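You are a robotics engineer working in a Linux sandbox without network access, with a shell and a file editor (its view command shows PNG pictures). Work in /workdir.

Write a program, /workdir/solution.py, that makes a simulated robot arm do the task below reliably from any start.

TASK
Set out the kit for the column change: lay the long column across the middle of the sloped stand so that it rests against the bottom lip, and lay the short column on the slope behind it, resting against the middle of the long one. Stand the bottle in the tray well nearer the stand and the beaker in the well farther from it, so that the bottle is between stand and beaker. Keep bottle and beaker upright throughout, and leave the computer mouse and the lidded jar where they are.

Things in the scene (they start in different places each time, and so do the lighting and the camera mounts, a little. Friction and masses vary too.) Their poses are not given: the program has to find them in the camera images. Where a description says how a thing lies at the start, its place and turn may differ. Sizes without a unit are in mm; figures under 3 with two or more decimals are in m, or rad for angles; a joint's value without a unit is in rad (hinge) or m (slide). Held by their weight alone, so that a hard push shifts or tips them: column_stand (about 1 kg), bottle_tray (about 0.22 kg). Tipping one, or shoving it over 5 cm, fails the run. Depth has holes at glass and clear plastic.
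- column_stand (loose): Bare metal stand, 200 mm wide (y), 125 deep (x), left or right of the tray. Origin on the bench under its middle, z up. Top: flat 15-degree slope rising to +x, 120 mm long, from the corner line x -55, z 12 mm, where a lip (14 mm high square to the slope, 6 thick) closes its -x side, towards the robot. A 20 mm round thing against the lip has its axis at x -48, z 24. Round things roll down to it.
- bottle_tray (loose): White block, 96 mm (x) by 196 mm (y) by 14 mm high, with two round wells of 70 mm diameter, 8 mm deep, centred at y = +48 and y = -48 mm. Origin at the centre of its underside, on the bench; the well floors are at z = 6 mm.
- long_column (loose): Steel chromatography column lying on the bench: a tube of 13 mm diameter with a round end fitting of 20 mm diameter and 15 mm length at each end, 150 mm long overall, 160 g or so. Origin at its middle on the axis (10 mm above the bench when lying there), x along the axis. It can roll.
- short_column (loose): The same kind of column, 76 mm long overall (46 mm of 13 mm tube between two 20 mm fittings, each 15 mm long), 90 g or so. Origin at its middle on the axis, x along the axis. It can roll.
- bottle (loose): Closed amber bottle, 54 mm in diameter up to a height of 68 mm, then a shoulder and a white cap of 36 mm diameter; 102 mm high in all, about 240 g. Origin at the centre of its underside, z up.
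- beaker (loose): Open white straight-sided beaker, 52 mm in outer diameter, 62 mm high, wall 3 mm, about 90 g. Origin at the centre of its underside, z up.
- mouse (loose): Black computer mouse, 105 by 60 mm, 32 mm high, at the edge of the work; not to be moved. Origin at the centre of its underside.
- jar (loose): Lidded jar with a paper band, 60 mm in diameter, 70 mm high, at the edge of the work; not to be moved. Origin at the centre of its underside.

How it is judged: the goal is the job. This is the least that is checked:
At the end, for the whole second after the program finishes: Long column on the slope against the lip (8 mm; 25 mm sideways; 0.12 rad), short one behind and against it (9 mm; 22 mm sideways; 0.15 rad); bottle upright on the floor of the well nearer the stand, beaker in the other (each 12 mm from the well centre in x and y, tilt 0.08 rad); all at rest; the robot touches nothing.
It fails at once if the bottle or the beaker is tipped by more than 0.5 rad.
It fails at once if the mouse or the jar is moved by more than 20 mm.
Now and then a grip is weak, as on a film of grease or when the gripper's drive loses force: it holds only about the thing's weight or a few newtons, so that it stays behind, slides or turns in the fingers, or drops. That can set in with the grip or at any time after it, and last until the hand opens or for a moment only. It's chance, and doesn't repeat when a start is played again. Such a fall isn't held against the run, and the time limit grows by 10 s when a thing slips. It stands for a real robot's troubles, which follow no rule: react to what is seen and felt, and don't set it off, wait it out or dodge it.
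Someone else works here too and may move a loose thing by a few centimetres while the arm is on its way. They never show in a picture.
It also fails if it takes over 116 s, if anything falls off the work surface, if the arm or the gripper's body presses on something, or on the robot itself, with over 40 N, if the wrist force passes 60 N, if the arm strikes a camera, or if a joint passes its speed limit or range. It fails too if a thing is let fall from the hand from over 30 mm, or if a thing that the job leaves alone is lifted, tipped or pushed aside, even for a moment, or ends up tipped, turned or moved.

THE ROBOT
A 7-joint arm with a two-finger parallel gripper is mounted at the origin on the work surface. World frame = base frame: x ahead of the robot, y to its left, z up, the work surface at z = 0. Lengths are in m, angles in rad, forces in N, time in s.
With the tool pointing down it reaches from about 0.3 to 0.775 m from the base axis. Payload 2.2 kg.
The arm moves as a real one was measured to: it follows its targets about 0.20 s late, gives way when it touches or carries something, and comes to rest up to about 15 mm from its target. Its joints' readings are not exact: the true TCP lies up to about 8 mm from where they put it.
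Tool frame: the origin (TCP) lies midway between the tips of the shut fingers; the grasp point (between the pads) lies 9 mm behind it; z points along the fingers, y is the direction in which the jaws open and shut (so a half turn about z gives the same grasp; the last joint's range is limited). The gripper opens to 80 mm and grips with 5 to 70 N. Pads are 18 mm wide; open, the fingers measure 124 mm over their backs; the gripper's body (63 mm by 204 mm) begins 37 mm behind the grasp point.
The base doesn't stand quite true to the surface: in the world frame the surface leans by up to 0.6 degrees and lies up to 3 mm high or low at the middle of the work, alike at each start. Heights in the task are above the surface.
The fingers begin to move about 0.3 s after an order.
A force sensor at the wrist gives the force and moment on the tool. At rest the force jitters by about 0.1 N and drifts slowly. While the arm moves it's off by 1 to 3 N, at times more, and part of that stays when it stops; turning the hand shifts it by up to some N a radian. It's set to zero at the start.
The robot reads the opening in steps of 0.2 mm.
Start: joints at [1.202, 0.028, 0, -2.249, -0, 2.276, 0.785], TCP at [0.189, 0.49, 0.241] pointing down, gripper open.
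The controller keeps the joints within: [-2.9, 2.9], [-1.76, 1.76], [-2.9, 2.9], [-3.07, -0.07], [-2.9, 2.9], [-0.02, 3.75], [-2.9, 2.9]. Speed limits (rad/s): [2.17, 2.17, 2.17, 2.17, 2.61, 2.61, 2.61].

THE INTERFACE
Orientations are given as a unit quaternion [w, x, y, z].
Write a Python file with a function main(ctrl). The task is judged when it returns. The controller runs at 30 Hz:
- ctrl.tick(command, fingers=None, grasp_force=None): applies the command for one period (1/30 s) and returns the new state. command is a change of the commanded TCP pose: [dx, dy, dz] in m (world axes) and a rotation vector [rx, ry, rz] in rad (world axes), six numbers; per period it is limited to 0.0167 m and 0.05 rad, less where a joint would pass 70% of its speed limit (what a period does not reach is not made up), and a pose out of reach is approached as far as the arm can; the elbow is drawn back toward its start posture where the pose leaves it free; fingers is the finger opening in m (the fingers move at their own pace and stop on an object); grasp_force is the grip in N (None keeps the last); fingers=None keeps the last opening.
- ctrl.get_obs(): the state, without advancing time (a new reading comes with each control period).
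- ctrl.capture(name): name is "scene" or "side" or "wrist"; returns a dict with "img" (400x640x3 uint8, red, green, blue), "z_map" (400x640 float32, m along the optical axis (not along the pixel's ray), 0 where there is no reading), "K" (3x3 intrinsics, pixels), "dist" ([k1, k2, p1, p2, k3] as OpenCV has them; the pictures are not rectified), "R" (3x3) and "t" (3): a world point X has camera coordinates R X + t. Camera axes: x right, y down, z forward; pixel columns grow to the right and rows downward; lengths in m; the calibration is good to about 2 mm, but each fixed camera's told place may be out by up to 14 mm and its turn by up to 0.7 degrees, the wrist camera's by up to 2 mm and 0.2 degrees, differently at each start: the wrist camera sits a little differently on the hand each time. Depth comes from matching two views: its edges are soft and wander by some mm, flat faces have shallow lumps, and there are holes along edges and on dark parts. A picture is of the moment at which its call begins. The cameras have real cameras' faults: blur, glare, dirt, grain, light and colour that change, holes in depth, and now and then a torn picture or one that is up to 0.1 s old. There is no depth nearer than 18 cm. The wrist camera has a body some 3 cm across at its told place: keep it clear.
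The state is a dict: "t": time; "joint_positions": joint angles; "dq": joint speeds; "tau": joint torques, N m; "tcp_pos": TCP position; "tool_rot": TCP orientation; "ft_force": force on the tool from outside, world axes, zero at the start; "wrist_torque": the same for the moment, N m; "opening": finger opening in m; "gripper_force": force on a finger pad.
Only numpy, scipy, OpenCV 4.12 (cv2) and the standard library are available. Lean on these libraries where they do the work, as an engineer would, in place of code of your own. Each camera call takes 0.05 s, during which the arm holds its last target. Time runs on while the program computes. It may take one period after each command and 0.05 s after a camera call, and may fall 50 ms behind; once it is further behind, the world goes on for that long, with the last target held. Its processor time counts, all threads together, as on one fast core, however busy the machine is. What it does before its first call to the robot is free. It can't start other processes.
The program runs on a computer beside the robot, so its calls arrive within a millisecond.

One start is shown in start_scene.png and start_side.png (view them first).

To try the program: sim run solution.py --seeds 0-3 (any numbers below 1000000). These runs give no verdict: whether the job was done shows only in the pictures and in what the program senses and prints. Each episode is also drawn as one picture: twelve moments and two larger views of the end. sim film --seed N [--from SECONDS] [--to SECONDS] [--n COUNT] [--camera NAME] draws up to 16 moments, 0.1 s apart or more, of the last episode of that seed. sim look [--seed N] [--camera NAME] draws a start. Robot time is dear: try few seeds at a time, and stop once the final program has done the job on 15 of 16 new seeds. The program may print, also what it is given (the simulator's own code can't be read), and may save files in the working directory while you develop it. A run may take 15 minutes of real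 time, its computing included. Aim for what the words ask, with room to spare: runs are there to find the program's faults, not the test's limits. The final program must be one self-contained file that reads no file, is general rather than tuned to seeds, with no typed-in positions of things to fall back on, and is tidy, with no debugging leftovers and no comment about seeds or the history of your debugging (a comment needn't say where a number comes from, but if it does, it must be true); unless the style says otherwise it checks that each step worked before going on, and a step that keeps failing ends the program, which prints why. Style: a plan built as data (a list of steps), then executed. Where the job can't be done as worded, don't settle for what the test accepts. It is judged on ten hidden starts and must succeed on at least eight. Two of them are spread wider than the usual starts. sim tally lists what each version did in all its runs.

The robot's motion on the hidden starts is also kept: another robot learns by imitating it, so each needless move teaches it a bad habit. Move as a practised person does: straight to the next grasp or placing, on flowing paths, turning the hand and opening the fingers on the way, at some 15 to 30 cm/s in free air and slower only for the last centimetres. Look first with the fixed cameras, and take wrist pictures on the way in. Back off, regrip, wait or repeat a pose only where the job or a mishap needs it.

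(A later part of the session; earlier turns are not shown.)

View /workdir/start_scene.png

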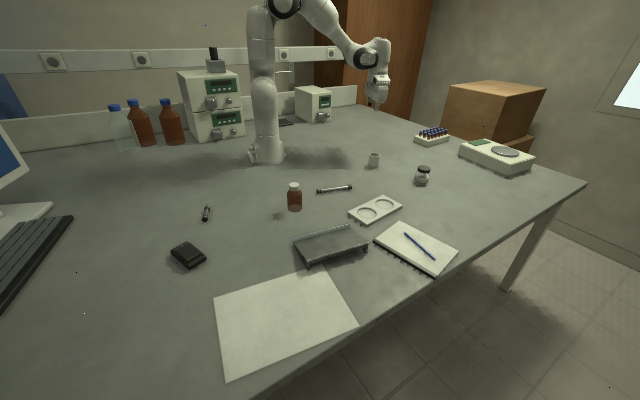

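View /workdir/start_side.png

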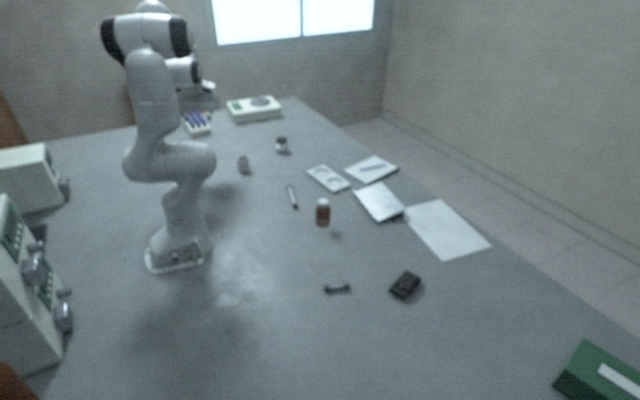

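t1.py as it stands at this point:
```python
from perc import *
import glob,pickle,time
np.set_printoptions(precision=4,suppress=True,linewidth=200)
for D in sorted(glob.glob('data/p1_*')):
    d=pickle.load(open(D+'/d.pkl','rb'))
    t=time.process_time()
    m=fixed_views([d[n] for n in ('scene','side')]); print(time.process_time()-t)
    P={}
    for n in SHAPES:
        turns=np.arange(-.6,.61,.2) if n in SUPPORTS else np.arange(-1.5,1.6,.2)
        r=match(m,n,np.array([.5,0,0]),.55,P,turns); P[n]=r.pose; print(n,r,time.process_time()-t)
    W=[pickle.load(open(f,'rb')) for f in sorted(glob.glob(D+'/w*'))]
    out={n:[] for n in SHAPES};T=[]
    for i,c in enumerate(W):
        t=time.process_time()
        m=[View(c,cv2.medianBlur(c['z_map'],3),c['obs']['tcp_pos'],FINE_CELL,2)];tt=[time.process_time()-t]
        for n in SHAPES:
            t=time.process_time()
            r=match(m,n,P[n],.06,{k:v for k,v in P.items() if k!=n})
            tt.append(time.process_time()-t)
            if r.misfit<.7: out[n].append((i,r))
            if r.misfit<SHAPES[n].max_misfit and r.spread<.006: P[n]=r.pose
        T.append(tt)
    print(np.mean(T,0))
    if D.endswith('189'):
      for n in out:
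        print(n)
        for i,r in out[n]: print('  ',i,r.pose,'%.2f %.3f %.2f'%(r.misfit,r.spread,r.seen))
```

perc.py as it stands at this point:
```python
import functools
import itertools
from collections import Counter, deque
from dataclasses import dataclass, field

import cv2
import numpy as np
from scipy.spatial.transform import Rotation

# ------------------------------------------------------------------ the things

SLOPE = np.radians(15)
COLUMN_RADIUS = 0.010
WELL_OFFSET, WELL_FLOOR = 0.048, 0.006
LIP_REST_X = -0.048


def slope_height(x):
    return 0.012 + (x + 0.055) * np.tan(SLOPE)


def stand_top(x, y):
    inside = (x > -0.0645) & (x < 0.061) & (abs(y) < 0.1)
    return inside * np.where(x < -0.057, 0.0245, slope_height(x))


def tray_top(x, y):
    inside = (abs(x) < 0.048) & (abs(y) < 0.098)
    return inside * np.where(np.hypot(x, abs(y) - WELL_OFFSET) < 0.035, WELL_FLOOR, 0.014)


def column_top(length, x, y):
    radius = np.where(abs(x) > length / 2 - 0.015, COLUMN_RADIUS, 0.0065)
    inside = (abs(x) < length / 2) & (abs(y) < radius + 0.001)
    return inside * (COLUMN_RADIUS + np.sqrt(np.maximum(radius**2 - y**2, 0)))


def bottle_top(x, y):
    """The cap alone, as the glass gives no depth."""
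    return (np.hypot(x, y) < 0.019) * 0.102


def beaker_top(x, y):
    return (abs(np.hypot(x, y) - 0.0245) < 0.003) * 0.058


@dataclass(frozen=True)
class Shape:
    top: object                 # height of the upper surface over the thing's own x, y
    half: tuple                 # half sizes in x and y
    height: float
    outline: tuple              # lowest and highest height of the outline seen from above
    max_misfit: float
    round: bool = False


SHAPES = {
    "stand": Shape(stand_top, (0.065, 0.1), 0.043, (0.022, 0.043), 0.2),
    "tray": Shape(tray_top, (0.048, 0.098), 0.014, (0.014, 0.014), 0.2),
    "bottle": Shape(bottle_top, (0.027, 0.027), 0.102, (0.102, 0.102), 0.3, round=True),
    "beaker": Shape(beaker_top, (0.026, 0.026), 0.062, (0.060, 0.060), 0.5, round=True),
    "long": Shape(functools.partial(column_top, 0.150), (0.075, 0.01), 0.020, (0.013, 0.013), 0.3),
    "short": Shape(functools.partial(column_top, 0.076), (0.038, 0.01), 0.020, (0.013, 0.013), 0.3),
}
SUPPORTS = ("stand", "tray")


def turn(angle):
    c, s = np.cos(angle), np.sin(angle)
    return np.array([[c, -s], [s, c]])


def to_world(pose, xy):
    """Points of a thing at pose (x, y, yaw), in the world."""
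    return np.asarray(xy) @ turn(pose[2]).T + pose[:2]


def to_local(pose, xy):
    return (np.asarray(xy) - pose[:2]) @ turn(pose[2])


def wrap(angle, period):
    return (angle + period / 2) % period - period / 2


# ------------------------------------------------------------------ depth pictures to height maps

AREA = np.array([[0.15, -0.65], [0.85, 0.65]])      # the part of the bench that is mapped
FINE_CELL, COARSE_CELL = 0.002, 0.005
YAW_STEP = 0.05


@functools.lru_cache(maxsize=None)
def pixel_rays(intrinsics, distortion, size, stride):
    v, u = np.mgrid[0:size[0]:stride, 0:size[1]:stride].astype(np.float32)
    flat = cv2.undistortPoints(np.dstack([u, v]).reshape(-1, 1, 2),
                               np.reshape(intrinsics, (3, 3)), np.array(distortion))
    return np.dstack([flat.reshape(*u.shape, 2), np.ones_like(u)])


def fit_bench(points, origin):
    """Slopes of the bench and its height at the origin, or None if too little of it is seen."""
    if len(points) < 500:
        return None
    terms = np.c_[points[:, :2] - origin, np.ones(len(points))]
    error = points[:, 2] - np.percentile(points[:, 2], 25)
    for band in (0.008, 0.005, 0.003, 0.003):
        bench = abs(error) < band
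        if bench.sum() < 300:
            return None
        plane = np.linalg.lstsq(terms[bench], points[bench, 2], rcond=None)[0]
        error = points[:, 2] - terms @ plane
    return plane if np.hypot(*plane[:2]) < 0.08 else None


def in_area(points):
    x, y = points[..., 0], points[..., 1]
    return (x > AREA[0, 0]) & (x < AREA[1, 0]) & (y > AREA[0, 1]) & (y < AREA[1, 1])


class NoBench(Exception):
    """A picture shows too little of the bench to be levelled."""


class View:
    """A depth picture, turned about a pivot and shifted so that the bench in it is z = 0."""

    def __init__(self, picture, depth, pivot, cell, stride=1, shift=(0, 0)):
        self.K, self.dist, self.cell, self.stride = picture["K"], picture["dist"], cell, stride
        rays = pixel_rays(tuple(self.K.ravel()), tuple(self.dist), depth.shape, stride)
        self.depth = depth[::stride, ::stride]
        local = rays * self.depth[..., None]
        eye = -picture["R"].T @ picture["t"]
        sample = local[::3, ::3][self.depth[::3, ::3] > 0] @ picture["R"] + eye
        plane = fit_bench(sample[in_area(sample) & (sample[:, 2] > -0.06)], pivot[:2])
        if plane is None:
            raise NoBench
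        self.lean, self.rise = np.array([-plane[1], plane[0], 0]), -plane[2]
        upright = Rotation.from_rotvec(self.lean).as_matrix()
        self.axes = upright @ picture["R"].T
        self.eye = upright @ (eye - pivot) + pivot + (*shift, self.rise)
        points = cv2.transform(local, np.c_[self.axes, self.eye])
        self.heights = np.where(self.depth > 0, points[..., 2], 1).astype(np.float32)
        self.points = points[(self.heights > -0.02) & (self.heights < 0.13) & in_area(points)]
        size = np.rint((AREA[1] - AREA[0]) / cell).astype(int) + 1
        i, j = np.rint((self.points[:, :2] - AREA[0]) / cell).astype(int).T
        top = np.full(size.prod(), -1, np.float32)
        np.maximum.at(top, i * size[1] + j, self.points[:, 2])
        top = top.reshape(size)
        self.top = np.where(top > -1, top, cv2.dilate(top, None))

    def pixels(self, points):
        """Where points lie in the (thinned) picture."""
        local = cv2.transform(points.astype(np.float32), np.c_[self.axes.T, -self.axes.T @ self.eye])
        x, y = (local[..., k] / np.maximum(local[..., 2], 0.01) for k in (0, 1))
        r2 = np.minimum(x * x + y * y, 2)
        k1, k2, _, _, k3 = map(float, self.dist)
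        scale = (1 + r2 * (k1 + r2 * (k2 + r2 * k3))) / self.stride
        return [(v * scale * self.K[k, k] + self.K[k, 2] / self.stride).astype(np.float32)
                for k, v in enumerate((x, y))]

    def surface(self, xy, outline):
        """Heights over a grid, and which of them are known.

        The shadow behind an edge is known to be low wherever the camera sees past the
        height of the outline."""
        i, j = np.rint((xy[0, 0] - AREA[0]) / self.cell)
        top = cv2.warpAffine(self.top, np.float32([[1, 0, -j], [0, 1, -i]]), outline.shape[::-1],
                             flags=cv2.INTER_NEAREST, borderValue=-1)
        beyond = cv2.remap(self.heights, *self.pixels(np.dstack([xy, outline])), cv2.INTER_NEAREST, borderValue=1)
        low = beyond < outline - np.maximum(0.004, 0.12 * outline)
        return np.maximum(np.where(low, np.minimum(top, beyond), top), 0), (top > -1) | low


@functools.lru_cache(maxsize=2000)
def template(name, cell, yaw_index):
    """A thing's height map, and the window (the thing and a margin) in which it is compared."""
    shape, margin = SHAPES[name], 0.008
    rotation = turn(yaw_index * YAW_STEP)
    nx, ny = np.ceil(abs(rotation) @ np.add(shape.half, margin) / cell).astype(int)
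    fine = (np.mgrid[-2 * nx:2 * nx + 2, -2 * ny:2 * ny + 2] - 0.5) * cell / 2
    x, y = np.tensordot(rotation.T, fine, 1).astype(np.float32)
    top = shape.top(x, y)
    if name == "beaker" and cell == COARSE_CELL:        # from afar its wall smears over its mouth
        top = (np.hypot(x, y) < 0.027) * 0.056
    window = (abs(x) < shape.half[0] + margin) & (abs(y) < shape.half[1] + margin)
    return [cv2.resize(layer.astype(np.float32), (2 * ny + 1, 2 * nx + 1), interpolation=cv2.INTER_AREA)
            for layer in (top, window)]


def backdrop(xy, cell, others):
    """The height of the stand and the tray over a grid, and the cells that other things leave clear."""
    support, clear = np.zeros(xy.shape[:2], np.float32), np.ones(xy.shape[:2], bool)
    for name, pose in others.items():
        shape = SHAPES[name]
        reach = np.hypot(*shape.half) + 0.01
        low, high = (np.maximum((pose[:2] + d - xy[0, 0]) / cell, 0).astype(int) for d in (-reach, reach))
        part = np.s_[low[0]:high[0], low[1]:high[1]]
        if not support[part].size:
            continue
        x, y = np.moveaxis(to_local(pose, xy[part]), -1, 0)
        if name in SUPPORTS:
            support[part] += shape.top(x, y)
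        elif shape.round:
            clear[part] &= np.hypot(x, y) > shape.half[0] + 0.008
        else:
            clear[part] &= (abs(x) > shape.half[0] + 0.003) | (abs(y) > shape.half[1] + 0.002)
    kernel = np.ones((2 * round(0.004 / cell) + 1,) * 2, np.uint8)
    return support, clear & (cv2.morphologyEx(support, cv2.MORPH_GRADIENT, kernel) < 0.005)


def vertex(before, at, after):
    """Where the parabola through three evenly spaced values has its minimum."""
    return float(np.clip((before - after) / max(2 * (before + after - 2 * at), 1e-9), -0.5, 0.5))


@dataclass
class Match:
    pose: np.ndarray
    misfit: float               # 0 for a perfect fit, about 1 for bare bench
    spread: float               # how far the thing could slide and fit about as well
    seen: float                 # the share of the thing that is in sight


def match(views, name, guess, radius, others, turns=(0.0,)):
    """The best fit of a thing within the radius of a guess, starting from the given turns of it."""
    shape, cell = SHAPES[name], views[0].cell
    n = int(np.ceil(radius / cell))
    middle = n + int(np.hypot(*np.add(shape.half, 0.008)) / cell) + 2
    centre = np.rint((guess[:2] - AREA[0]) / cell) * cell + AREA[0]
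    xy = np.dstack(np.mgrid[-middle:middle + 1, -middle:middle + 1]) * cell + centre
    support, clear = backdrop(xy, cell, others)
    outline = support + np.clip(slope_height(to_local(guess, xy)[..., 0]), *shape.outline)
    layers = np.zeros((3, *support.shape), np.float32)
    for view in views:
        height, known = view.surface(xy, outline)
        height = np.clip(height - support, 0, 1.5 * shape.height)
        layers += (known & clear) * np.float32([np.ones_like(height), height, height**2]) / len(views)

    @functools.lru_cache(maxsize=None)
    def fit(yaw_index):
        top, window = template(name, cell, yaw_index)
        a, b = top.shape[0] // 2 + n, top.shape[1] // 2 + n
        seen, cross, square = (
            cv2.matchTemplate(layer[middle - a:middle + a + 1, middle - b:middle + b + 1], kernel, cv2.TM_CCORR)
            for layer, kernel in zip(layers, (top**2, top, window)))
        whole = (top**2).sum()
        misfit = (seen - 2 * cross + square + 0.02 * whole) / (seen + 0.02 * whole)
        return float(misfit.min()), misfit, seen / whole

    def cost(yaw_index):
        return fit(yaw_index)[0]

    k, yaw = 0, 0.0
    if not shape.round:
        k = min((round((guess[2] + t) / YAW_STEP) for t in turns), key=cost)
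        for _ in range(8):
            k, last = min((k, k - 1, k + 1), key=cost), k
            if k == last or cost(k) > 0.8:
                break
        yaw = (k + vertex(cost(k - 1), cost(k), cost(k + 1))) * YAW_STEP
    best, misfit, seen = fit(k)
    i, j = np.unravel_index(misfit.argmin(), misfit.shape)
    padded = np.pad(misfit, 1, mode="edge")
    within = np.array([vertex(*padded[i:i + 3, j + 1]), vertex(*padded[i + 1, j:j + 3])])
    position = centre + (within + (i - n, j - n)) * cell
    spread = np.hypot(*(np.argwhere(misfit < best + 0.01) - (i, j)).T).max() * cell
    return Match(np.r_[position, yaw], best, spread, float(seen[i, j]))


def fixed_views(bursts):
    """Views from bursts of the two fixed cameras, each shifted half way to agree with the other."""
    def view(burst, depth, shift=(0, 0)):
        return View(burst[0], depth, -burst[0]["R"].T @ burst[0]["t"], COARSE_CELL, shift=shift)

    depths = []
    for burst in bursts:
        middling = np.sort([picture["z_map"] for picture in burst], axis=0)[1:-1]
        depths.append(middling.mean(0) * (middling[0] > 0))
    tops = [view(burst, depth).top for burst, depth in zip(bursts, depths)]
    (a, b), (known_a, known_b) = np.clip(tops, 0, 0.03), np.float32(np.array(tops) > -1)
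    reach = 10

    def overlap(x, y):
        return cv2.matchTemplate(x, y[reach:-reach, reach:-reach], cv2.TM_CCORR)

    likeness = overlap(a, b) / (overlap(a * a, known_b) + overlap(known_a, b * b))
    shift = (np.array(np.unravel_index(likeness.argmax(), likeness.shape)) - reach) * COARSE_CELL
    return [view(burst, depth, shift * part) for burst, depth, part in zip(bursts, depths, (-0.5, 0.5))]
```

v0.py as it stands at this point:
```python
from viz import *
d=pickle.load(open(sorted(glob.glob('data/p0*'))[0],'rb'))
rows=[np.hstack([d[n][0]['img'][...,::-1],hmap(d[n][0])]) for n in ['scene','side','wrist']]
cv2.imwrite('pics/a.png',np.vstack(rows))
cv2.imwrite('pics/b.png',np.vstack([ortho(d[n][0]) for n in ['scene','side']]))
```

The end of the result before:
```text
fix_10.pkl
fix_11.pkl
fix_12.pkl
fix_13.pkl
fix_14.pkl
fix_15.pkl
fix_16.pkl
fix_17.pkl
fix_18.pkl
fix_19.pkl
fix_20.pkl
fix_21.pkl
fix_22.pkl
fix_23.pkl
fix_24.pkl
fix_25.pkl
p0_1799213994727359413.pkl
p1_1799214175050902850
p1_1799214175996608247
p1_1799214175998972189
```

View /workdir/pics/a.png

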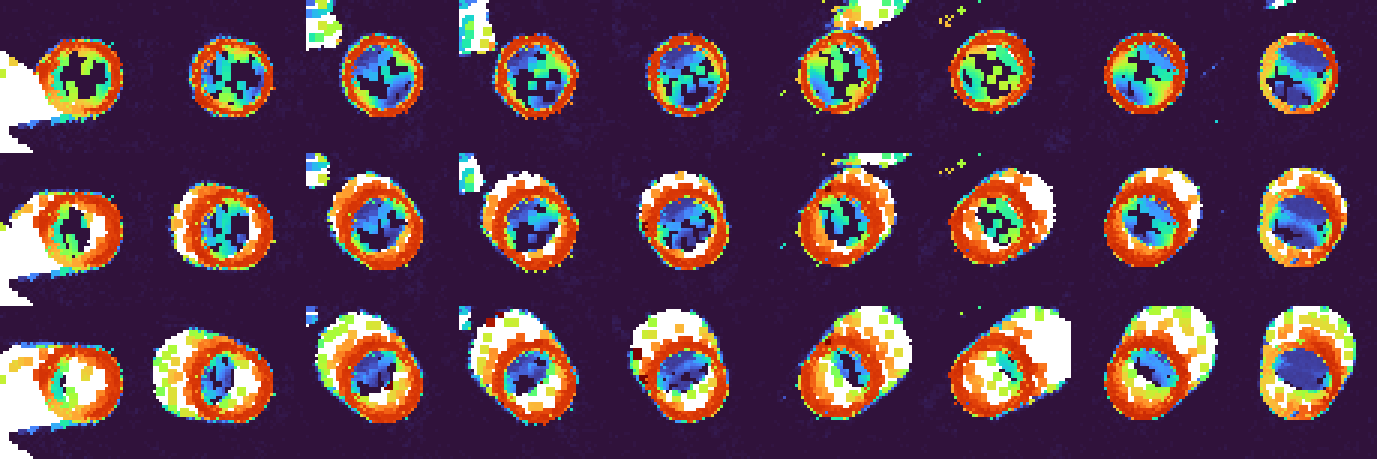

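```bash
cd /workdir; python3 - <<'E'
s=open('perc.py').read()
s=s.replace('''    return (abs(np.hypot(x, y) - 0.0245) < 0.003) * 0.058''','''    """The rim alone; what is seen inside it depends on the viewpoint and is not compared."""
    radius = np.hypot(x, y)
    return np.where(radius < 0.022, np.nan, (radius < 0.027) * 0.058)''')
s=s.replace('''    if name == "beaker" and cell == COARSE_CELL:        # from afar its wall smears over its mouth
        top = (np.hypot(x, y) < 0.027) * 0.056
    window = (abs(x) < shape.half[0] + margin) & (abs(y) < shape.half[1] + margin)
''','''    window = (abs(x) < shape.half[0] + margin) & (abs(y) < shape.half[1] + margin) & ~np.isnan(top)
''').replace("for layer in (top, window)]","for layer in (np.nan_to_num(top), np.nan_to_num(top)**2, window)]")
s=s.replace("top, window = template(","top, top_squared, window = template(").replace("(top**2, top, window)","(top_squared, top, window)").replace("(top**2).sum()","top_squared.sum()")
open('perc.py','w').write(s)
E
cat > t3.py <<'E'
from perc import *
import perc,glob,pickle,time,sys
np.set_printoptions(precision=3,suppress=True,linewidth=200)
ims=[]
for f in sorted(glob.glob('data/fix_*')):
    d=pickle.load(open(f,'rb'))
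    m=fixed_views([d[n] for n in ('scene','side')])
    if len(sys.argv)>1:
        for v in m: v.heights[:]=1
    P={};line=f[9:11]
    for n in SHAPES:
        turns=np.arange(-.6,.61,.2) if n in SUPPORTS else np.arange(-1.5,1.6,.2)
        r=match(m,n,np.array([.5,0,0]),.55,P,turns); P[n]=r.pose
        r2=match(m,n,np.array([.5,0,0]),.55,P,turns) if n not in SUPPORTS else r
        line+=' %s %s %.2f/%.2f'%(n[:2],r.pose,r.misfit,r2.misfit)
    print(line)
    H=np.maximum(m[0].top,m[1].top)
    im=cv2.applyColorMap((np.clip((H+.005)/.085,0,1)*255).astype(np.uint8),cv2.COLORMAP_TURBO); im=cv2.resize(im,None,fx=2,fy=2,interpolation=0)
    for n,p in P.items():
        a,b=SHAPES[n].half; q=(to_world(p,[[a,b],[a,-b],[-a,-b],[-a,b]])-AREA[0])/.0025
        cv2.polylines(im,[q[:,::-1].round().astype(int)],True,(255,255,255) if n!='beaker' else (0,0,255))
    ims.append(im[::-1,::-1])
ims+= [ims[0]*0]*2
cv2.imwrite('pics/a.png',np.vstack([np.hstack(ims[i:i+3]) for i in range(0,18,3)]))
E
export OPENBLAS_NUM_THREADS=1 OPENCV_FOR_THREADS_NUM=1; python3 t3.py x; echo; python3 t3.py;  python3 t1.py | sed -n '/^beaker$/,/^long$/p'
```

View /workdir/pics/a.png

```text
10 st [ 0.642  0.262 -0.151] 0.16/0.16 tr [ 0.644 -0.138  0.144] 0.24/0.24 bo [0.594 0.509 0.   ] 0.59/0.30 be [0.595 0.534 0.   ] 0.56/0.70 lo [ 0.481  0.286 -1.534] 0.46/0.49 sh [0.561 0.23  1.474] 0.43/0.47
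11 st [ 0.619  0.266 -0.226] 0.18/0.18 tr [ 0.6   -0.138 -0.153] 0.29/0.29 bo [ 0.505 -0.512  0.   ] 0.67/0.61 be [ 0.547 -0.514  0.   ] 0.60/0.70 lo [0.555 0.325 1.347] 0.41/0.49 sh [ 0.55  -0.502  0.053] 0.43/0.47
12 st [ 0.644 -0.254 -0.152] 0.14/0.14 tr [ 0.64   0.282 -0.13 ] 0.28/0.28 bo [ 0.41 -0.29  0.  ] 0.66/0.59 be [ 0.492 -0.461  0.   ] 0.72/0.53 lo [ 0.572 -0.236  1.432] 0.46/0.48 sh [ 0.425 -0.174  0.72 ] 0.42/0.43
13 st [ 0.626 -0.193 -0.099] 0.16/0.16 tr [ 0.583  0.225 -0.238] 0.27/0.27 bo [ 0.3   -0.406  0.   ] 0.64/0.48 be [0.83  0.146 0.   ] 0.72/0.73 lo [0.426 0.155 1.326] 0.44/0.45 sh [0.844 0.081 1.553] 0.41/0.44
14 st [ 0.675 -0.115  0.162] 0.15/0.15 tr [0.62  0.274 0.084] 0.28/0.28 bo [ 0.419 -0.16   0.   ] 0.65/0.65 be [ 0.599 -0.477  0.   ] 0.69/0.56 lo [ 0.602 -0.128 -1.413] 0.41/0.44 sh [0.613 0.381 0.062] 0.40/0.42
15 st [ 0.603  0.302 -0.197] 0.18/0.18 tr [ 0.617 -0.279 -0.065] 0.24/0.24 bo [0.399 0.416 0.   ] 0.62/0.52 be [0.63 0.42 0.  ] 0.73/0.73 lo [ 0.47  -0.153 -1.537] 0.46/0.47 sh [0.528 0.31  1.362] 0.46/0.45
16 st [ 0.569 -0.287 -0.065] 0.15/0.15 tr [0.609 0.086 0.143] 0.25/0.25 bo [0.477 0.47  0.   ] 0.67/0.51 be [0.825 0.141 0.   ] 0.75/0.75 lo [ 0.493 -0.3    1.525] 0.44/0.47 sh [0.59  0.192 0.105] 0.40/0.41
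17 st [ 0.622  0.21  -0.054] 0.16/0.16 tr [ 0.555 -0.104  0.009] 0.23/0.23 bo [ 0.312 -0.27   0.   ] 0.65/0.59 be [ 0.524 -0.472  0.   ] 0.72/0.58 lo [0.466 0.092 1.291] 0.47/0.46 sh [0.556 0.001 0.061] 0.42/0.45
18 st [ 0.66  -0.126 -0.197] 0.14/0.14 tr [0.602 0.117 0.004] 0.26/0.26 bo [ 0.543 -0.516  0.   ] 0.66/0.61 be [ 0.588 -0.51   0.   ] 0.59/0.71 lo [ 0.523 -0.007 -1.271] 0.50/0.45 sh [ 0.669 -0.016 -0.064] 0.36/0.46
19 st [ 0.632 -0.06  -0.195] 0.16/0.16 tr [0.629 0.342 0.017] 0.29/0.29 bo [ 0.604 -0.361  0.   ] 0.67/0.62 be [ 0.551 -0.362  0.   ] 0.63/0.68 lo [ 0.554 -0.064  1.344] 0.44/0.44 sh [ 0.554 -0.375  0.485] 0.40/0.39
20 st [ 0.68  -0.236  0.035] 0.14/0.14 tr [0.629 0.105 0.195] 0.26/0.26 bo [ 0.363 -0.279  0.   ] 0.65/0.51 be [0.826 0.135 0.   ] 0.72/0.73 lo [ 0.606 -0.263 -1.544] 0.39/0.44 sh [ 0.604 -0.179 -1.529] 0.38/0.39
21 st [ 0.596  0.295 -0.156] 0.17/0.17 tr [ 0.579 -0.262 -0.172] 0.22/0.22 bo [ 0.478 -0.13   0.   ] 0.64/0.66 be [ 0.541 -0.48   0.   ] 0.71/0.55 lo [ 0.586  0.41  -0.145] 0.51/0.56 sh [ 0.434  0.109 -1.113] 0.48/0.49
22 st [ 0.657 -0.159  0.062] 0.14/0.14 tr [0.613 0.273 0.152] 0.27/0.27 bo [ 0.488 -0.514  0.   ] 0.68/0.62 be [ 0.53  -0.505  0.   ] 0.60/0.67 lo [ 0.585 -0.189 -1.511] 0.40/0.42 sh [ 0.578 -0.089 -1.539] 0.37/0.39
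23 st [ 0.647  0.138 -0.172] 0.17/0.17 tr [ 0.671 -0.124 -0.068] 0.24/0.24 bo [ 0.53  -0.484  0.   ] 0.67/0.60 be [ 0.566 -0.454  0.   ] 0.54/0.61 lo [0.57  0.13  1.396] 0.41/0.49 sh [ 0.379 -0.241 -0.505] 0.44/0.45
24 st [ 0.688 -0.171  0.028] 0.16/0.16 tr [ 0.515  0.239 -0.119] 0.27/0.27 bo [0.484 0.529 0.   ] 0.62/0.64 be [0.479 0.546 0.   ] 0.57/0.74 lo [ 0.614 -0.197 -1.538] 0.37/0.47 sh [ 0.665 -0.061  0.035] 0.39/0.38
25 st [ 0.64   0.17  -0.078] 0.17/0.17 tr [ 0.614 -0.323  0.136] 0.22/0.22 bo [0.577 0.409 0.   ] 0.65/0.58 be [ 0.538 -0.545  0.   ] 0.69/0.58 lo [0.494 0.239 1.445] 0.42/0.51 sh [ 0.538 -0.055  1.455] 0.45/0.50

10 st [ 0.639  0.255 -0.162] 0.24/0.24 tr [ 0.644 -0.139  0.147] 0.19/0.19 bo [ 0.471 -0.305  0.   ] 0.51/0.82 be [0.553 0.09  0.   ] 0.71/0.70 lo [ 0.48   0.286 -1.541] 0.40/0.55 sh [ 0.54  -0.105 -1.364] 0.39/0.49
11 st [ 0.616  0.26  -0.213] 0.27/0.27 tr [ 0.602 -0.139 -0.16 ] 0.30/0.30 bo [0.366 0.334 0.   ] 0.71/0.79 be [0.484 0.12  0.   ] 0.71/0.75 lo [0.548 0.292 1.382] 0.40/0.49 sh [0.844 0.094 1.557] 0.49/0.48
12 st [ 0.641 -0.257 -0.163] 0.19/0.19 tr [ 0.643  0.279 -0.21 ] 0.30/0.30 bo [0.436 0.211 0.   ] 0.66/0.83 be [ 0.423 -0.281  0.   ] 0.59/0.76 lo [ 0.574 -0.22   1.419] 0.46/0.52 sh [ 0.426 -0.175  0.694] 0.31/0.52
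13 st [ 0.624 -0.196 -0.101] 0.19/0.19 tr [ 0.586  0.222 -0.217] 0.25/0.25 bo [0.261 0.337 0.   ] 0.60/0.80 be [ 0.323 -0.395  0.   ] 0.69/0.71 lo [ 0.553 -0.171  1.455] 0.40/0.49 sh [ 0.486 -0.066  1.195] 0.40/0.47
14 st [ 0.674 -0.12   0.16 ] 0.19/0.19 tr [0.62  0.272 0.035] 0.28/0.28 bo [ 0.416 -0.164  0.   ] 0.61/0.82 be [ 0.308 -0.373  0.   ] 0.66/0.76 lo [ 0.599 -0.112 -1.383] 0.41/0.43 sh [0.361 0.383 0.952] 0.42/0.44
15 st [ 0.6    0.292 -0.21 ] 0.23/0.23 tr [ 0.619 -0.28  -0.059] 0.22/0.22 bo [0.479 0.044 0.   ] 0.55/0.86 be [0.811 0.062 0.   ] 0.78/0.79 lo [ 0.469 -0.152 -1.53 ] 0.38/0.42 sh [0.845 0.095 1.54 ] 0.40/0.41
16 st [ 0.566 -0.291 -0.068] 0.19/0.19 tr [0.61  0.085 0.149] 0.27/0.27 bo [0.466 0.089 0.   ] 0.66/0.84 be [ 0.491 -0.073  0.   ] 0.70/0.79 lo [ 0.495 -0.267  1.475] 0.38/0.40 sh [ 0.493 -0.345  1.509] 0.44/0.44
17 st [ 0.62   0.205 -0.057] 0.25/0.25 tr [ 0.557 -0.105  0.019] 0.23/0.23 bo [0.3   0.394 0.   ] 0.67/0.86 be [ 0.328 -0.266  0.   ] 0.54/0.74 lo [0.467 0.093 1.297] 0.40/0.45 sh [0.548 0.16  1.493] 0.42/0.50
18 st [ 0.658 -0.13  -0.194] 0.22/0.22 tr [0.609 0.116 0.006] 0.25/0.25 bo [ 0.32  -0.295  0.   ] 0.74/0.74 be [ 0.591 -0.505  0.   ] 0.76/0.76 lo [ 0.525 -0.012 -1.293] 0.55/0.52 sh [ 0.682 -0.023 -0.058] 0.48/0.50
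19 st [ 0.629 -0.063 -0.204] 0.21/0.21 tr [0.629 0.34  0.011] 0.30/0.30 bo [ 0.313 -0.384  0.   ] 0.67/0.78 be [0.538 0.165 0.   ] 0.77/0.79 lo [ 0.554 -0.065  1.367] 0.45/0.46 sh [0.574 0.02  1.452] 0.39/0.47
20 st [ 0.678 -0.24   0.034] 0.20/0.20 tr [0.631 0.103 0.23 ] 0.31/0.31 bo [0.47  0.133 0.   ] 0.76/0.82 be [ 0.345 -0.294  0.   ] 0.64/0.77 lo [ 0.607 -0.263 -1.551] 0.41/0.45 sh [ 0.606 -0.168  1.496] 0.41/0.44
21 st [ 0.595  0.29  -0.171] 0.23/0.23 tr [ 0.579 -0.263 -0.162] 0.20/0.20 bo [ 0.477 -0.131  0.   ] 0.52/0.79 be [ 0.306 -0.307  0.   ] 0.52/0.74 lo [ 0.421  0.151 -1.244] 0.40/0.53 sh [0.354 0.443 1.487] 0.43/0.50
22 st [ 0.654 -0.162  0.061] 0.20/0.20 tr [0.615 0.271 0.143] 0.27/0.27 bo [ 0.413 -0.404  0.   ] 0.72/0.88 be [0.474 0.158 0.   ] 0.74/0.76 lo [ 0.583 -0.145 -1.52 ] 0.43/0.48 sh [ 0.446 -0.15   0.493] 0.37/0.40
23 st [ 0.646  0.133 -0.161] 0.25/0.25 tr [ 0.674 -0.126 -0.121] 0.26/0.26 bo [ 0.435 -0.087  0.   ] 0.64/0.86 be [0.466 0.2   0.   ] 0.74/0.75 lo [0.574 0.144 1.372] 0.38/0.50 sh [ 0.379 -0.241 -0.503] 0.38/0.48
24 st [ 0.686 -0.176  0.032] 0.23/0.23 tr [ 0.519  0.236 -0.152] 0.29/0.29 bo [0.38  0.178 0.   ] 0.71/0.87 be [ 0.455 -0.142  0.   ] 0.68/0.69 lo [ 0.614 -0.199 -1.559] 0.33/0.47 sh [ 0.648 -0.068  0.094] 0.44/0.46
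25 st [ 0.637  0.165 -0.066] 0.23/0.23 tr [ 0.615 -0.324  0.133] 0.19/0.19 bo [0.481 0.035 0.   ] 0.56/0.82 be [ 0.295 -0.318  0.   ] 0.56/0.76 lo [0.494 0.238 1.444] 0.32/0.50 sh [ 0.539 -0.055  1.446] 0.37/0.51
beaker
   3 [0.4448 0.094  0.    ] 0.46 0.000 0.42
   4 [0.4449 0.0934 0.    ] 0.26 0.002 1.00
   5 [0.4449 0.0918 0.    ] 0.20 0.000 1.00
   6 [0.4443 0.0911 0.    ] 0.22 0.002 1.00
   7 [0.4442 0.09   0.    ] 0.18 0.000 1.00
   8 [0.4439 0.0899 0.    ] 0.17 0.000 1.00
   9 [0.4441 0.0902 0.    ] 0.25 0.000 1.00
   10 [0.4439 0.0899 0.    ] 0.15 0.000 1.00
   11 [0.4439 0.09   0.    ] 0.19 0.000 1.00
   12 [0.4437 0.0898 0.    ] 0.14 0.000 1.00
   13 [0.4434 0.0893 0.    ] 0.21 0.000 1.00
   14 [0.4426 0.089  0.    ] 0.24 0.002 1.00
   15 [0.4419 0.0883 0.    ] 0.25 0.000 1.00
   16 [0.4406 0.0882 0.    ] 0.22 0.000 1.00
   17 [0.4404 0.0878 0.    ] 0.27 0.000 0.99
   18 [0.4401 0.0879 0.    ] 0.25 0.000 0.91
   19 [0.4401 0.0876 0.    ] 0.25 0.000 0.94
   20 [0.4401 0.0874 0.    ] 0.25 0.000 0.97
   21 [0.4398 0.0873 0.    ] 0.24 0.000 0.93
   22 [0.4404 0.0877 0.    ] 0.28 0.000 1.00
   23 [0.3984 0.0629 0.    ] 0.56 0.002 0.17
   24 [0.4414 0.0885 0.    ] 0.51 0.000 0.37
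   28 [0.3852 0.034  0.    ] 0.66 0.004 0.05
   30 [0.4038 0.027  0.    ] 0.69 0.000 0.12
   31 [0.3961 0.0536 0.    ] 0.51 0.002 0.07
   32 [0.4399 0.0852 0.    ] 0.47 0.002 0.27
   33 [0.4415 0.0876 0.    ] 0.39 0.000 0.69
   34 [0.4421 0.0885 0.    ] 0.15 0.000 1.00
   35 [0.4422 0.0893 0.    ] 0.20 0.000 1.00
   36 [0.4424 0.089  0.    ] 0.21 0.002 1.00
   37 [0.4425 0.0891 0.    ] 0.21 0.002 0.99
long
```

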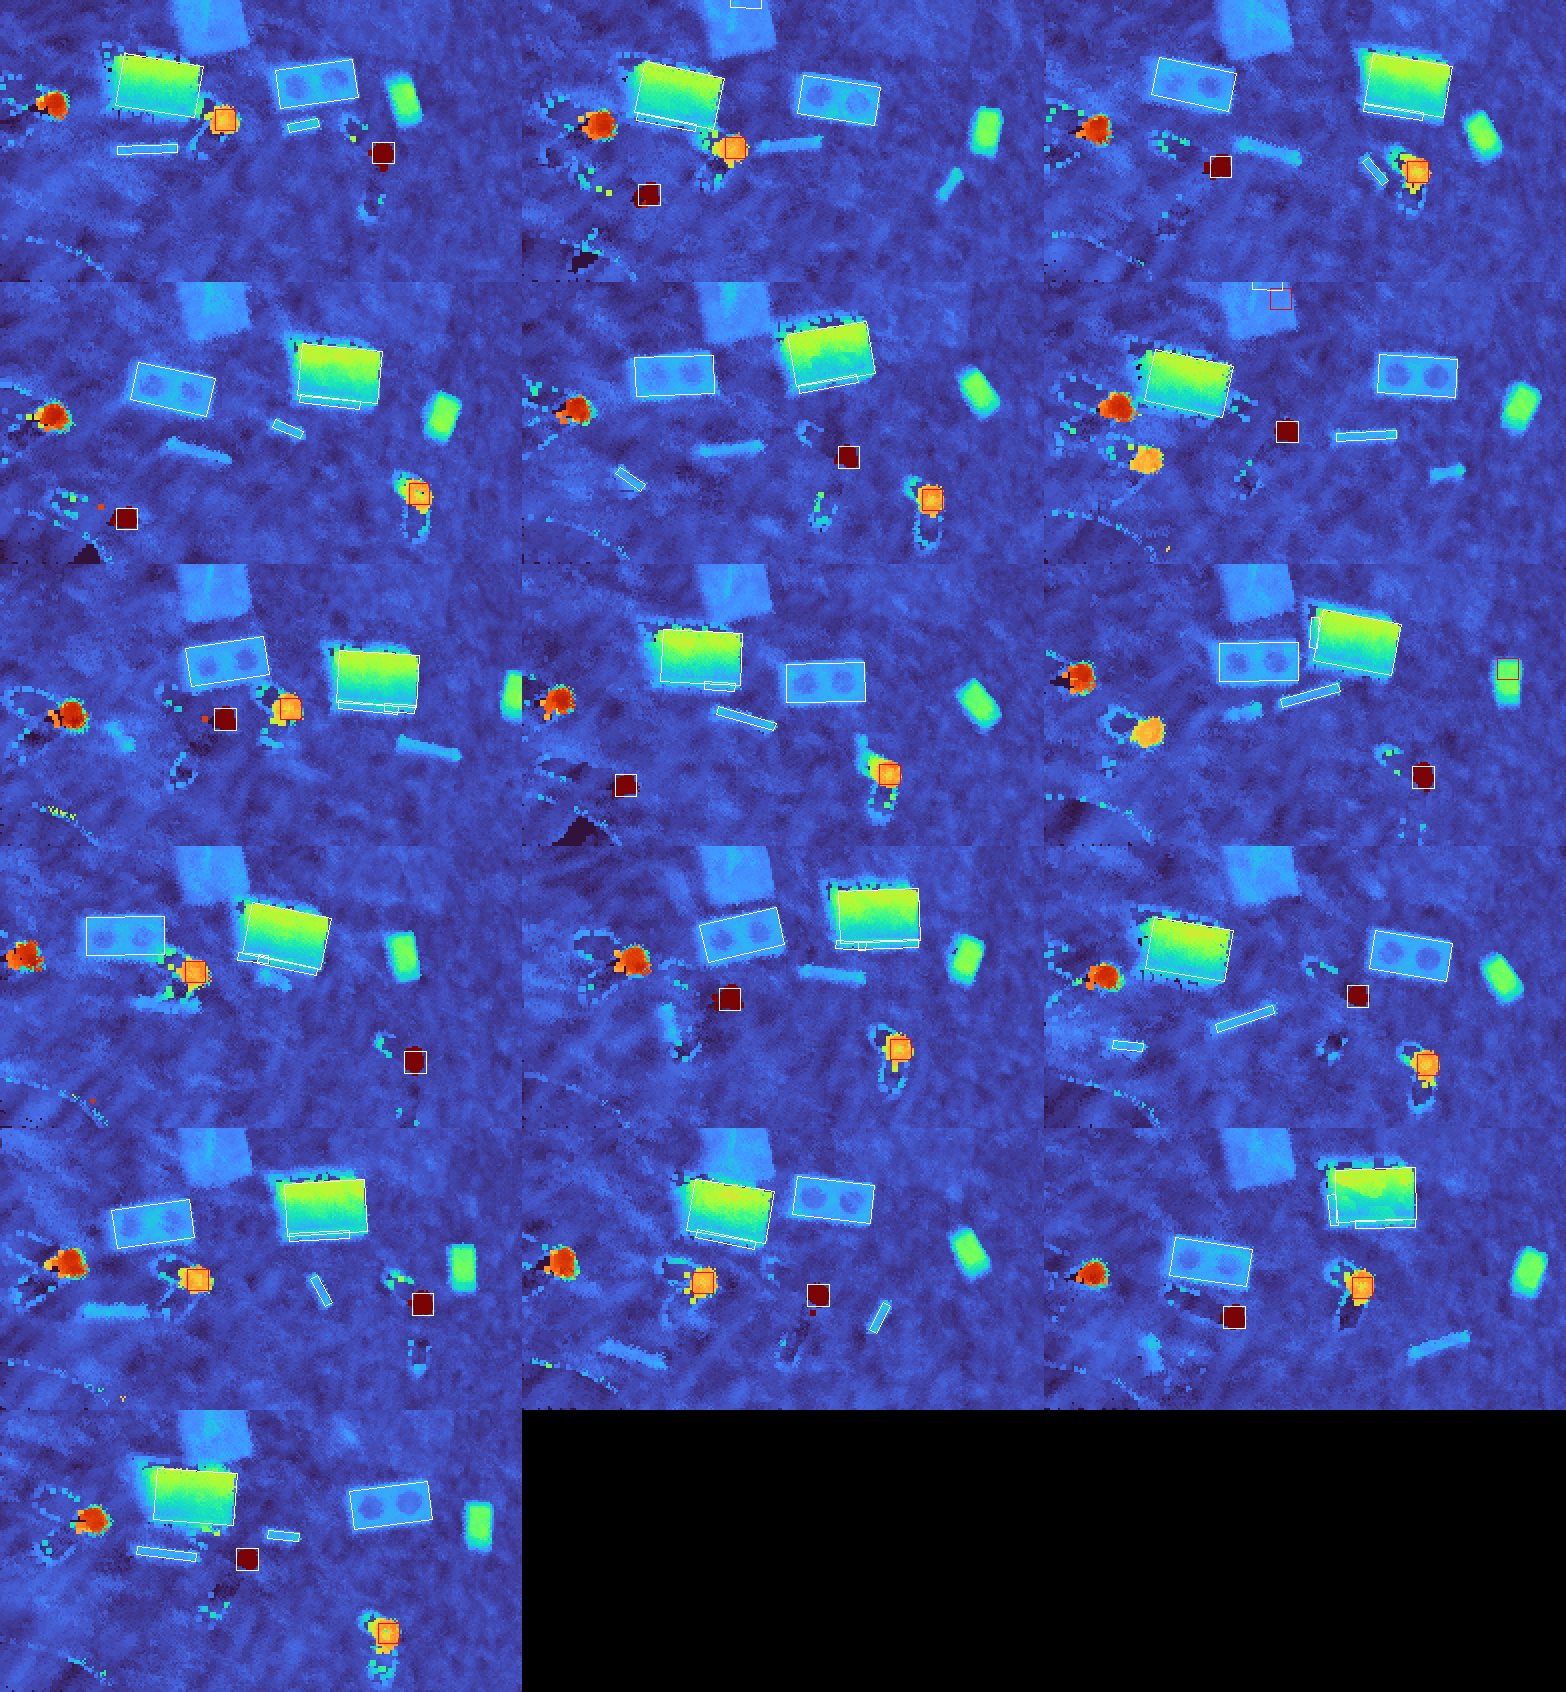

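```bash
cd /workdir; python3 - <<'E'
s=open('perc.py').read()
s=s.replace('''        self.heights = np.where(self.depth > 0, points[..., 2], 1).astype(np.float32)
''','''        self.cloud = points
        self.heights = np.where(self.depth > 0, points[..., 2], 1).astype(np.float32)
''')
s=s.replace('''@functools.lru_cache(maxsize=2000)''','''class LowView:
    """What a fixed camera shows of the low things on the open bench, seen as if from above."""

    def __init__(self, view, poses):
        self.view, self.cell = view, view.cell
        taken = cv2.morphologyEx(np.uint8(view.heights > 0.026), cv2.MORPH_OPEN, np.ones((2, 2), np.uint8))
        for name in SUPPORTS:
            inside = abs(to_local(poses[name], view.cloud[..., :2])) < np.add(SHAPES[name].half, 0.008)
            taken |= inside.all(-1) & (view.heights > 0.004)
        self.heights = np.where(cv2.dilate(taken, np.ones((5, 5), np.uint8)), 1, view.heights)

    def surface(self, xy, outline):
        height = cv2.remap(self.heights, *self.view.pixels(np.dstack([xy, outline])), cv2.INTER_LINEAR, borderValue=1)
        return height, (height < 0.03) & in_area(xy)


def tall_things(views):
    """The middle and the height of each narrow thing that stands taller than the stand."""
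    points = np.vstack([view.points[view.points[:, 2] > 0.05] for view in views])
    cells = tuple(((points[:, :2] - AREA[0]) / 0.008).astype(int).T)
    count = np.zeros(((AREA[1] - AREA[0]) / 0.008).astype(int) + 1)
    np.add.at(count, cells, 1)
    labels = cv2.connectedComponents(np.uint8(count >= 2))[1][cells]
    found = []
    for label in set(labels) - {0}:
        part = points[labels == label]
        top = np.percentile(part[:, 2], 80)
        crown = part[part[:, 2] > top - 0.01, :2]
        if len(part) > 30 and crown.std(0).max() < 0.03:
            found.append((crown.mean(0), top, len(part)))
    return found


@functools.lru_cache(maxsize=2000)''')
s=s.replace('''    top = shape.top(x, y)
    window =''','''    top = shape.top(x, y)
    if cell == COARSE_CELL:
        top = cv2.GaussianBlur(top.astype(np.float32), None, 1.6, borderType=cv2.BORDER_CONSTANT)
    window =''')
s=s.replace("shape, margin = SHAPES[name], 0.008","shape, margin = SHAPES[name], 4 * cell").replace("np.add(shape.half, 0.008)) / cell) + 2","np.add(shape.half, 4 * cell)) / cell) + 2")
open('perc.py','w').write(s)
s=open('t3.py').read()
a=s.index("    for n in SHAPES:");b=s.index("    print(line)")
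s=s[:a]+'''    G=np.array([.5,0,0])
    for n in SUPPORTS:
        r=match(m,n,G,.55,P,np.arange(-.6,.61,.2)); P[n]=r.pose; line+=' %s %.2f'%(n[:2],r.misfit)
    T=sorted(tall_things(m),key=lambda t:t[1]); line+=' '+' '.join('%.1f(%d)'%(t[1]*1000,t[2]) for t in T)
    for n,h in (('bottle',.102),('beaker',.06)): P[n]=np.r_[min(T,key=lambda t:abs(t[1]-h))[0],0]
    L=[LowView(v,P) for v in m];O={}
    for n in ('long','short'):
        r=match(L,n,G,.55,O,np.arange(-1.5,1.6,.2)); O[n]=P[n]=r.pose
        r2=match(L,n,G,.55,O,np.arange(-1.5,1.6,.2))
        line+=' %s %s %.2f s%.2f/%.2f s%.2f %s'%(n[:2],r.pose,r.misfit,r.seen,r2.misfit,r2.seen,r2.pose[:2])
'''+s[b:]
s=s.replace("H=np.maximum(m[0].top,m[1].top)","xy=np.dstack(np.mgrid[:141,:261])*.005+AREA[0]; S=[v.surface(xy,np.full((141,261),.013)) for v in L]; H=(3*(S[0][0]*S[0][1]+S[1][0]*S[1][1])/(1e-6+S[0][1]+S[1][1]))-1.*~(S[0][1]|S[1][1])")
open('t3.py','w').write(s)
E
export OPENBLAS_NUM_THREADS=1 OPENCV_FOR_THREADS_NUM=1; python3 t3.py
```

View /workdir/pics/a.png

```text
10 st 0.21 tr 0.15 54.8(104) 68.9(90) 101.9(186) lo [ 0.48   0.284 -1.531] 0.42 s0.98/0.59 s0.96 [ 0.544 -0.137] sh [ 0.539 -0.105 -1.416] 0.39 s0.96/0.49 s0.61 [ 0.648 -0.346]
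11 st 0.25 tr 0.26 55.4(128) 69.0(111) 98.6(49) lo [ 0.16   0.445 -0.796] 0.55 s0.29/0.56 s0.16 [0.13 0.44] sh [ 0.393 -0.419 -0.602] 0.52 s0.91/0.53 s0.26 [0.158 0.415]
12 st 0.15 tr 0.26 55.1(153) 69.0(96) 101.4(73) lo [ 0.405 -0.195  0.737] 0.53 s0.88/0.56 s0.24 [0.148 0.501] sh [ 0.367  0.265 -0.96 ] 0.55 s0.50/0.56 s0.45 [0.178 0.481]
13 st 0.16 tr 0.21 54.3(131) 70.0(99) 99.0(49) lo [ 0.495 -0.044  1.155] 0.57 s0.95/0.61 s0.80 [0.429 0.159] sh [ 0.329 -0.41   0.286] 0.49 s0.18/0.52 s0.69 [ 0.471 -0.44 ]
14 st 0.16 tr 0.25 56.0(162) 69.3(88) 99.1(105) lo [ 0.435  0.128 -1.479] 0.51 s0.94/0.58 s0.35 [0.128 0.109] sh [0.36  0.381 0.866] 0.43 s0.92/0.54 s0.15 [ 0.32 -0.36]
15 st 0.20 tr 0.17 55.1(56) 69.1(104) 99.0(94) lo [ 0.469 -0.152 -1.524] 0.37 s0.89/0.64 s0.23 [ 0.111 -0.229] sh [ 0.377 -0.356 -1.404] 0.37 s1.00/0.62 s0.25 [0.399 0.381]
16 st 0.15 tr 0.26 55.5(119) 70.0(104) 100.3(86) lo [ 0.391 -0.422  1.339] 0.42 s0.97/0.64 s0.60 [ 0.407 -0.418] sh [ 0.506 -0.062 -1.05 ] 0.58 s0.10/0.64 s0.09 [0.458 0.526]
17 st 0.21 tr 0.18 55.7(145) 70.4(94) 100.2(55) lo [0.466 0.092 1.286] 0.40 s0.92/0.55 s0.71 [ 0.351 -0.206] sh [ 0.384 -0.202  0.032] 0.24 s0.71/0.41 s0.28 [ 0.468 -0.483]
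18 st 0.18 tr 0.22 55.4(34) 69.7(73) 102.3(177) lo [ 0.524 -0.011 -1.316] 0.53 s0.92/0.55 s0.29 [0.161 0.552] sh [ 0.171  0.531 -1.085] 0.54 s0.47/0.59 s0.45 [0.201 0.512]
19 st 0.18 tr 0.35 56.4(119) 69.3(88) 101.8(170) lo [0.451 0.229 1.561] 0.52 s0.75/0.57 s0.36 [0.18  0.552] sh [ 0.63  -0.348 -1.516] 0.52 s0.62/0.56 s0.50 [0.201 0.532]
20 st 0.16 tr 0.28 54.6(127) 67.6(104) 101.3(89) lo [ 0.534 -0.126  1.404] 0.57 s0.97/0.64 s0.75 [0.385 0.27 ] sh [ 0.524 -0.444  1.085] 0.50 s0.59/0.51 s0.50 [ 0.617 -0.477]
21 st 0.20 tr 0.15 55.4(122) 68.9(98) 101.1(121) lo [ 0.424  0.146 -1.247] 0.49 s0.96/0.61 s0.21 [0.14  0.526] sh [0.352 0.441 1.429] 0.51 s0.94/0.54 s0.70 [0.396 0.196]
22 st 0.16 tr 0.24 54.9(87) 68.9(107) 100.3(147) lo [ 0.18   0.545 -0.886] 0.56 s0.37/0.56 s0.96 [ 0.417 -0.165] sh [ 0.447 -0.151  0.491] 0.33 s0.91/0.57 s0.35 [0.2   0.545]
23 st 0.22 tr 0.22 54.0(89) 67.9(82) 100.3(120) lo [ 0.408 -0.26  -0.547] 0.60 s0.90/0.67 s0.93 [0.284 0.374] sh [ 0.585 -0.444 -1.103] 0.53 s0.53/0.54 s0.13 [0.481 0.2  ]
24 st 0.19 tr 0.26 55.3(128) 69.2(91) 99.8(79) lo [ 0.31  -0.337 -1.262] 0.64 s0.97/0.55 s0.89 [ 0.329 -0.34 ] sh [ 0.527 -0.544 -0.454] 0.50 s0.35/0.52 s0.50 [0.289 0.264]
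25 st 0.20 tr 0.14 55.3(132) 67.6(116) 100.6(103) lo [0.494 0.235 1.435] 0.28 s0.95/0.64 s0.33 [ 0.261 -0.325] sh [ 0.539 -0.055  1.43 ] 0.37 s0.94/0.47 s0.70 [ 0.615 -0.552]
```

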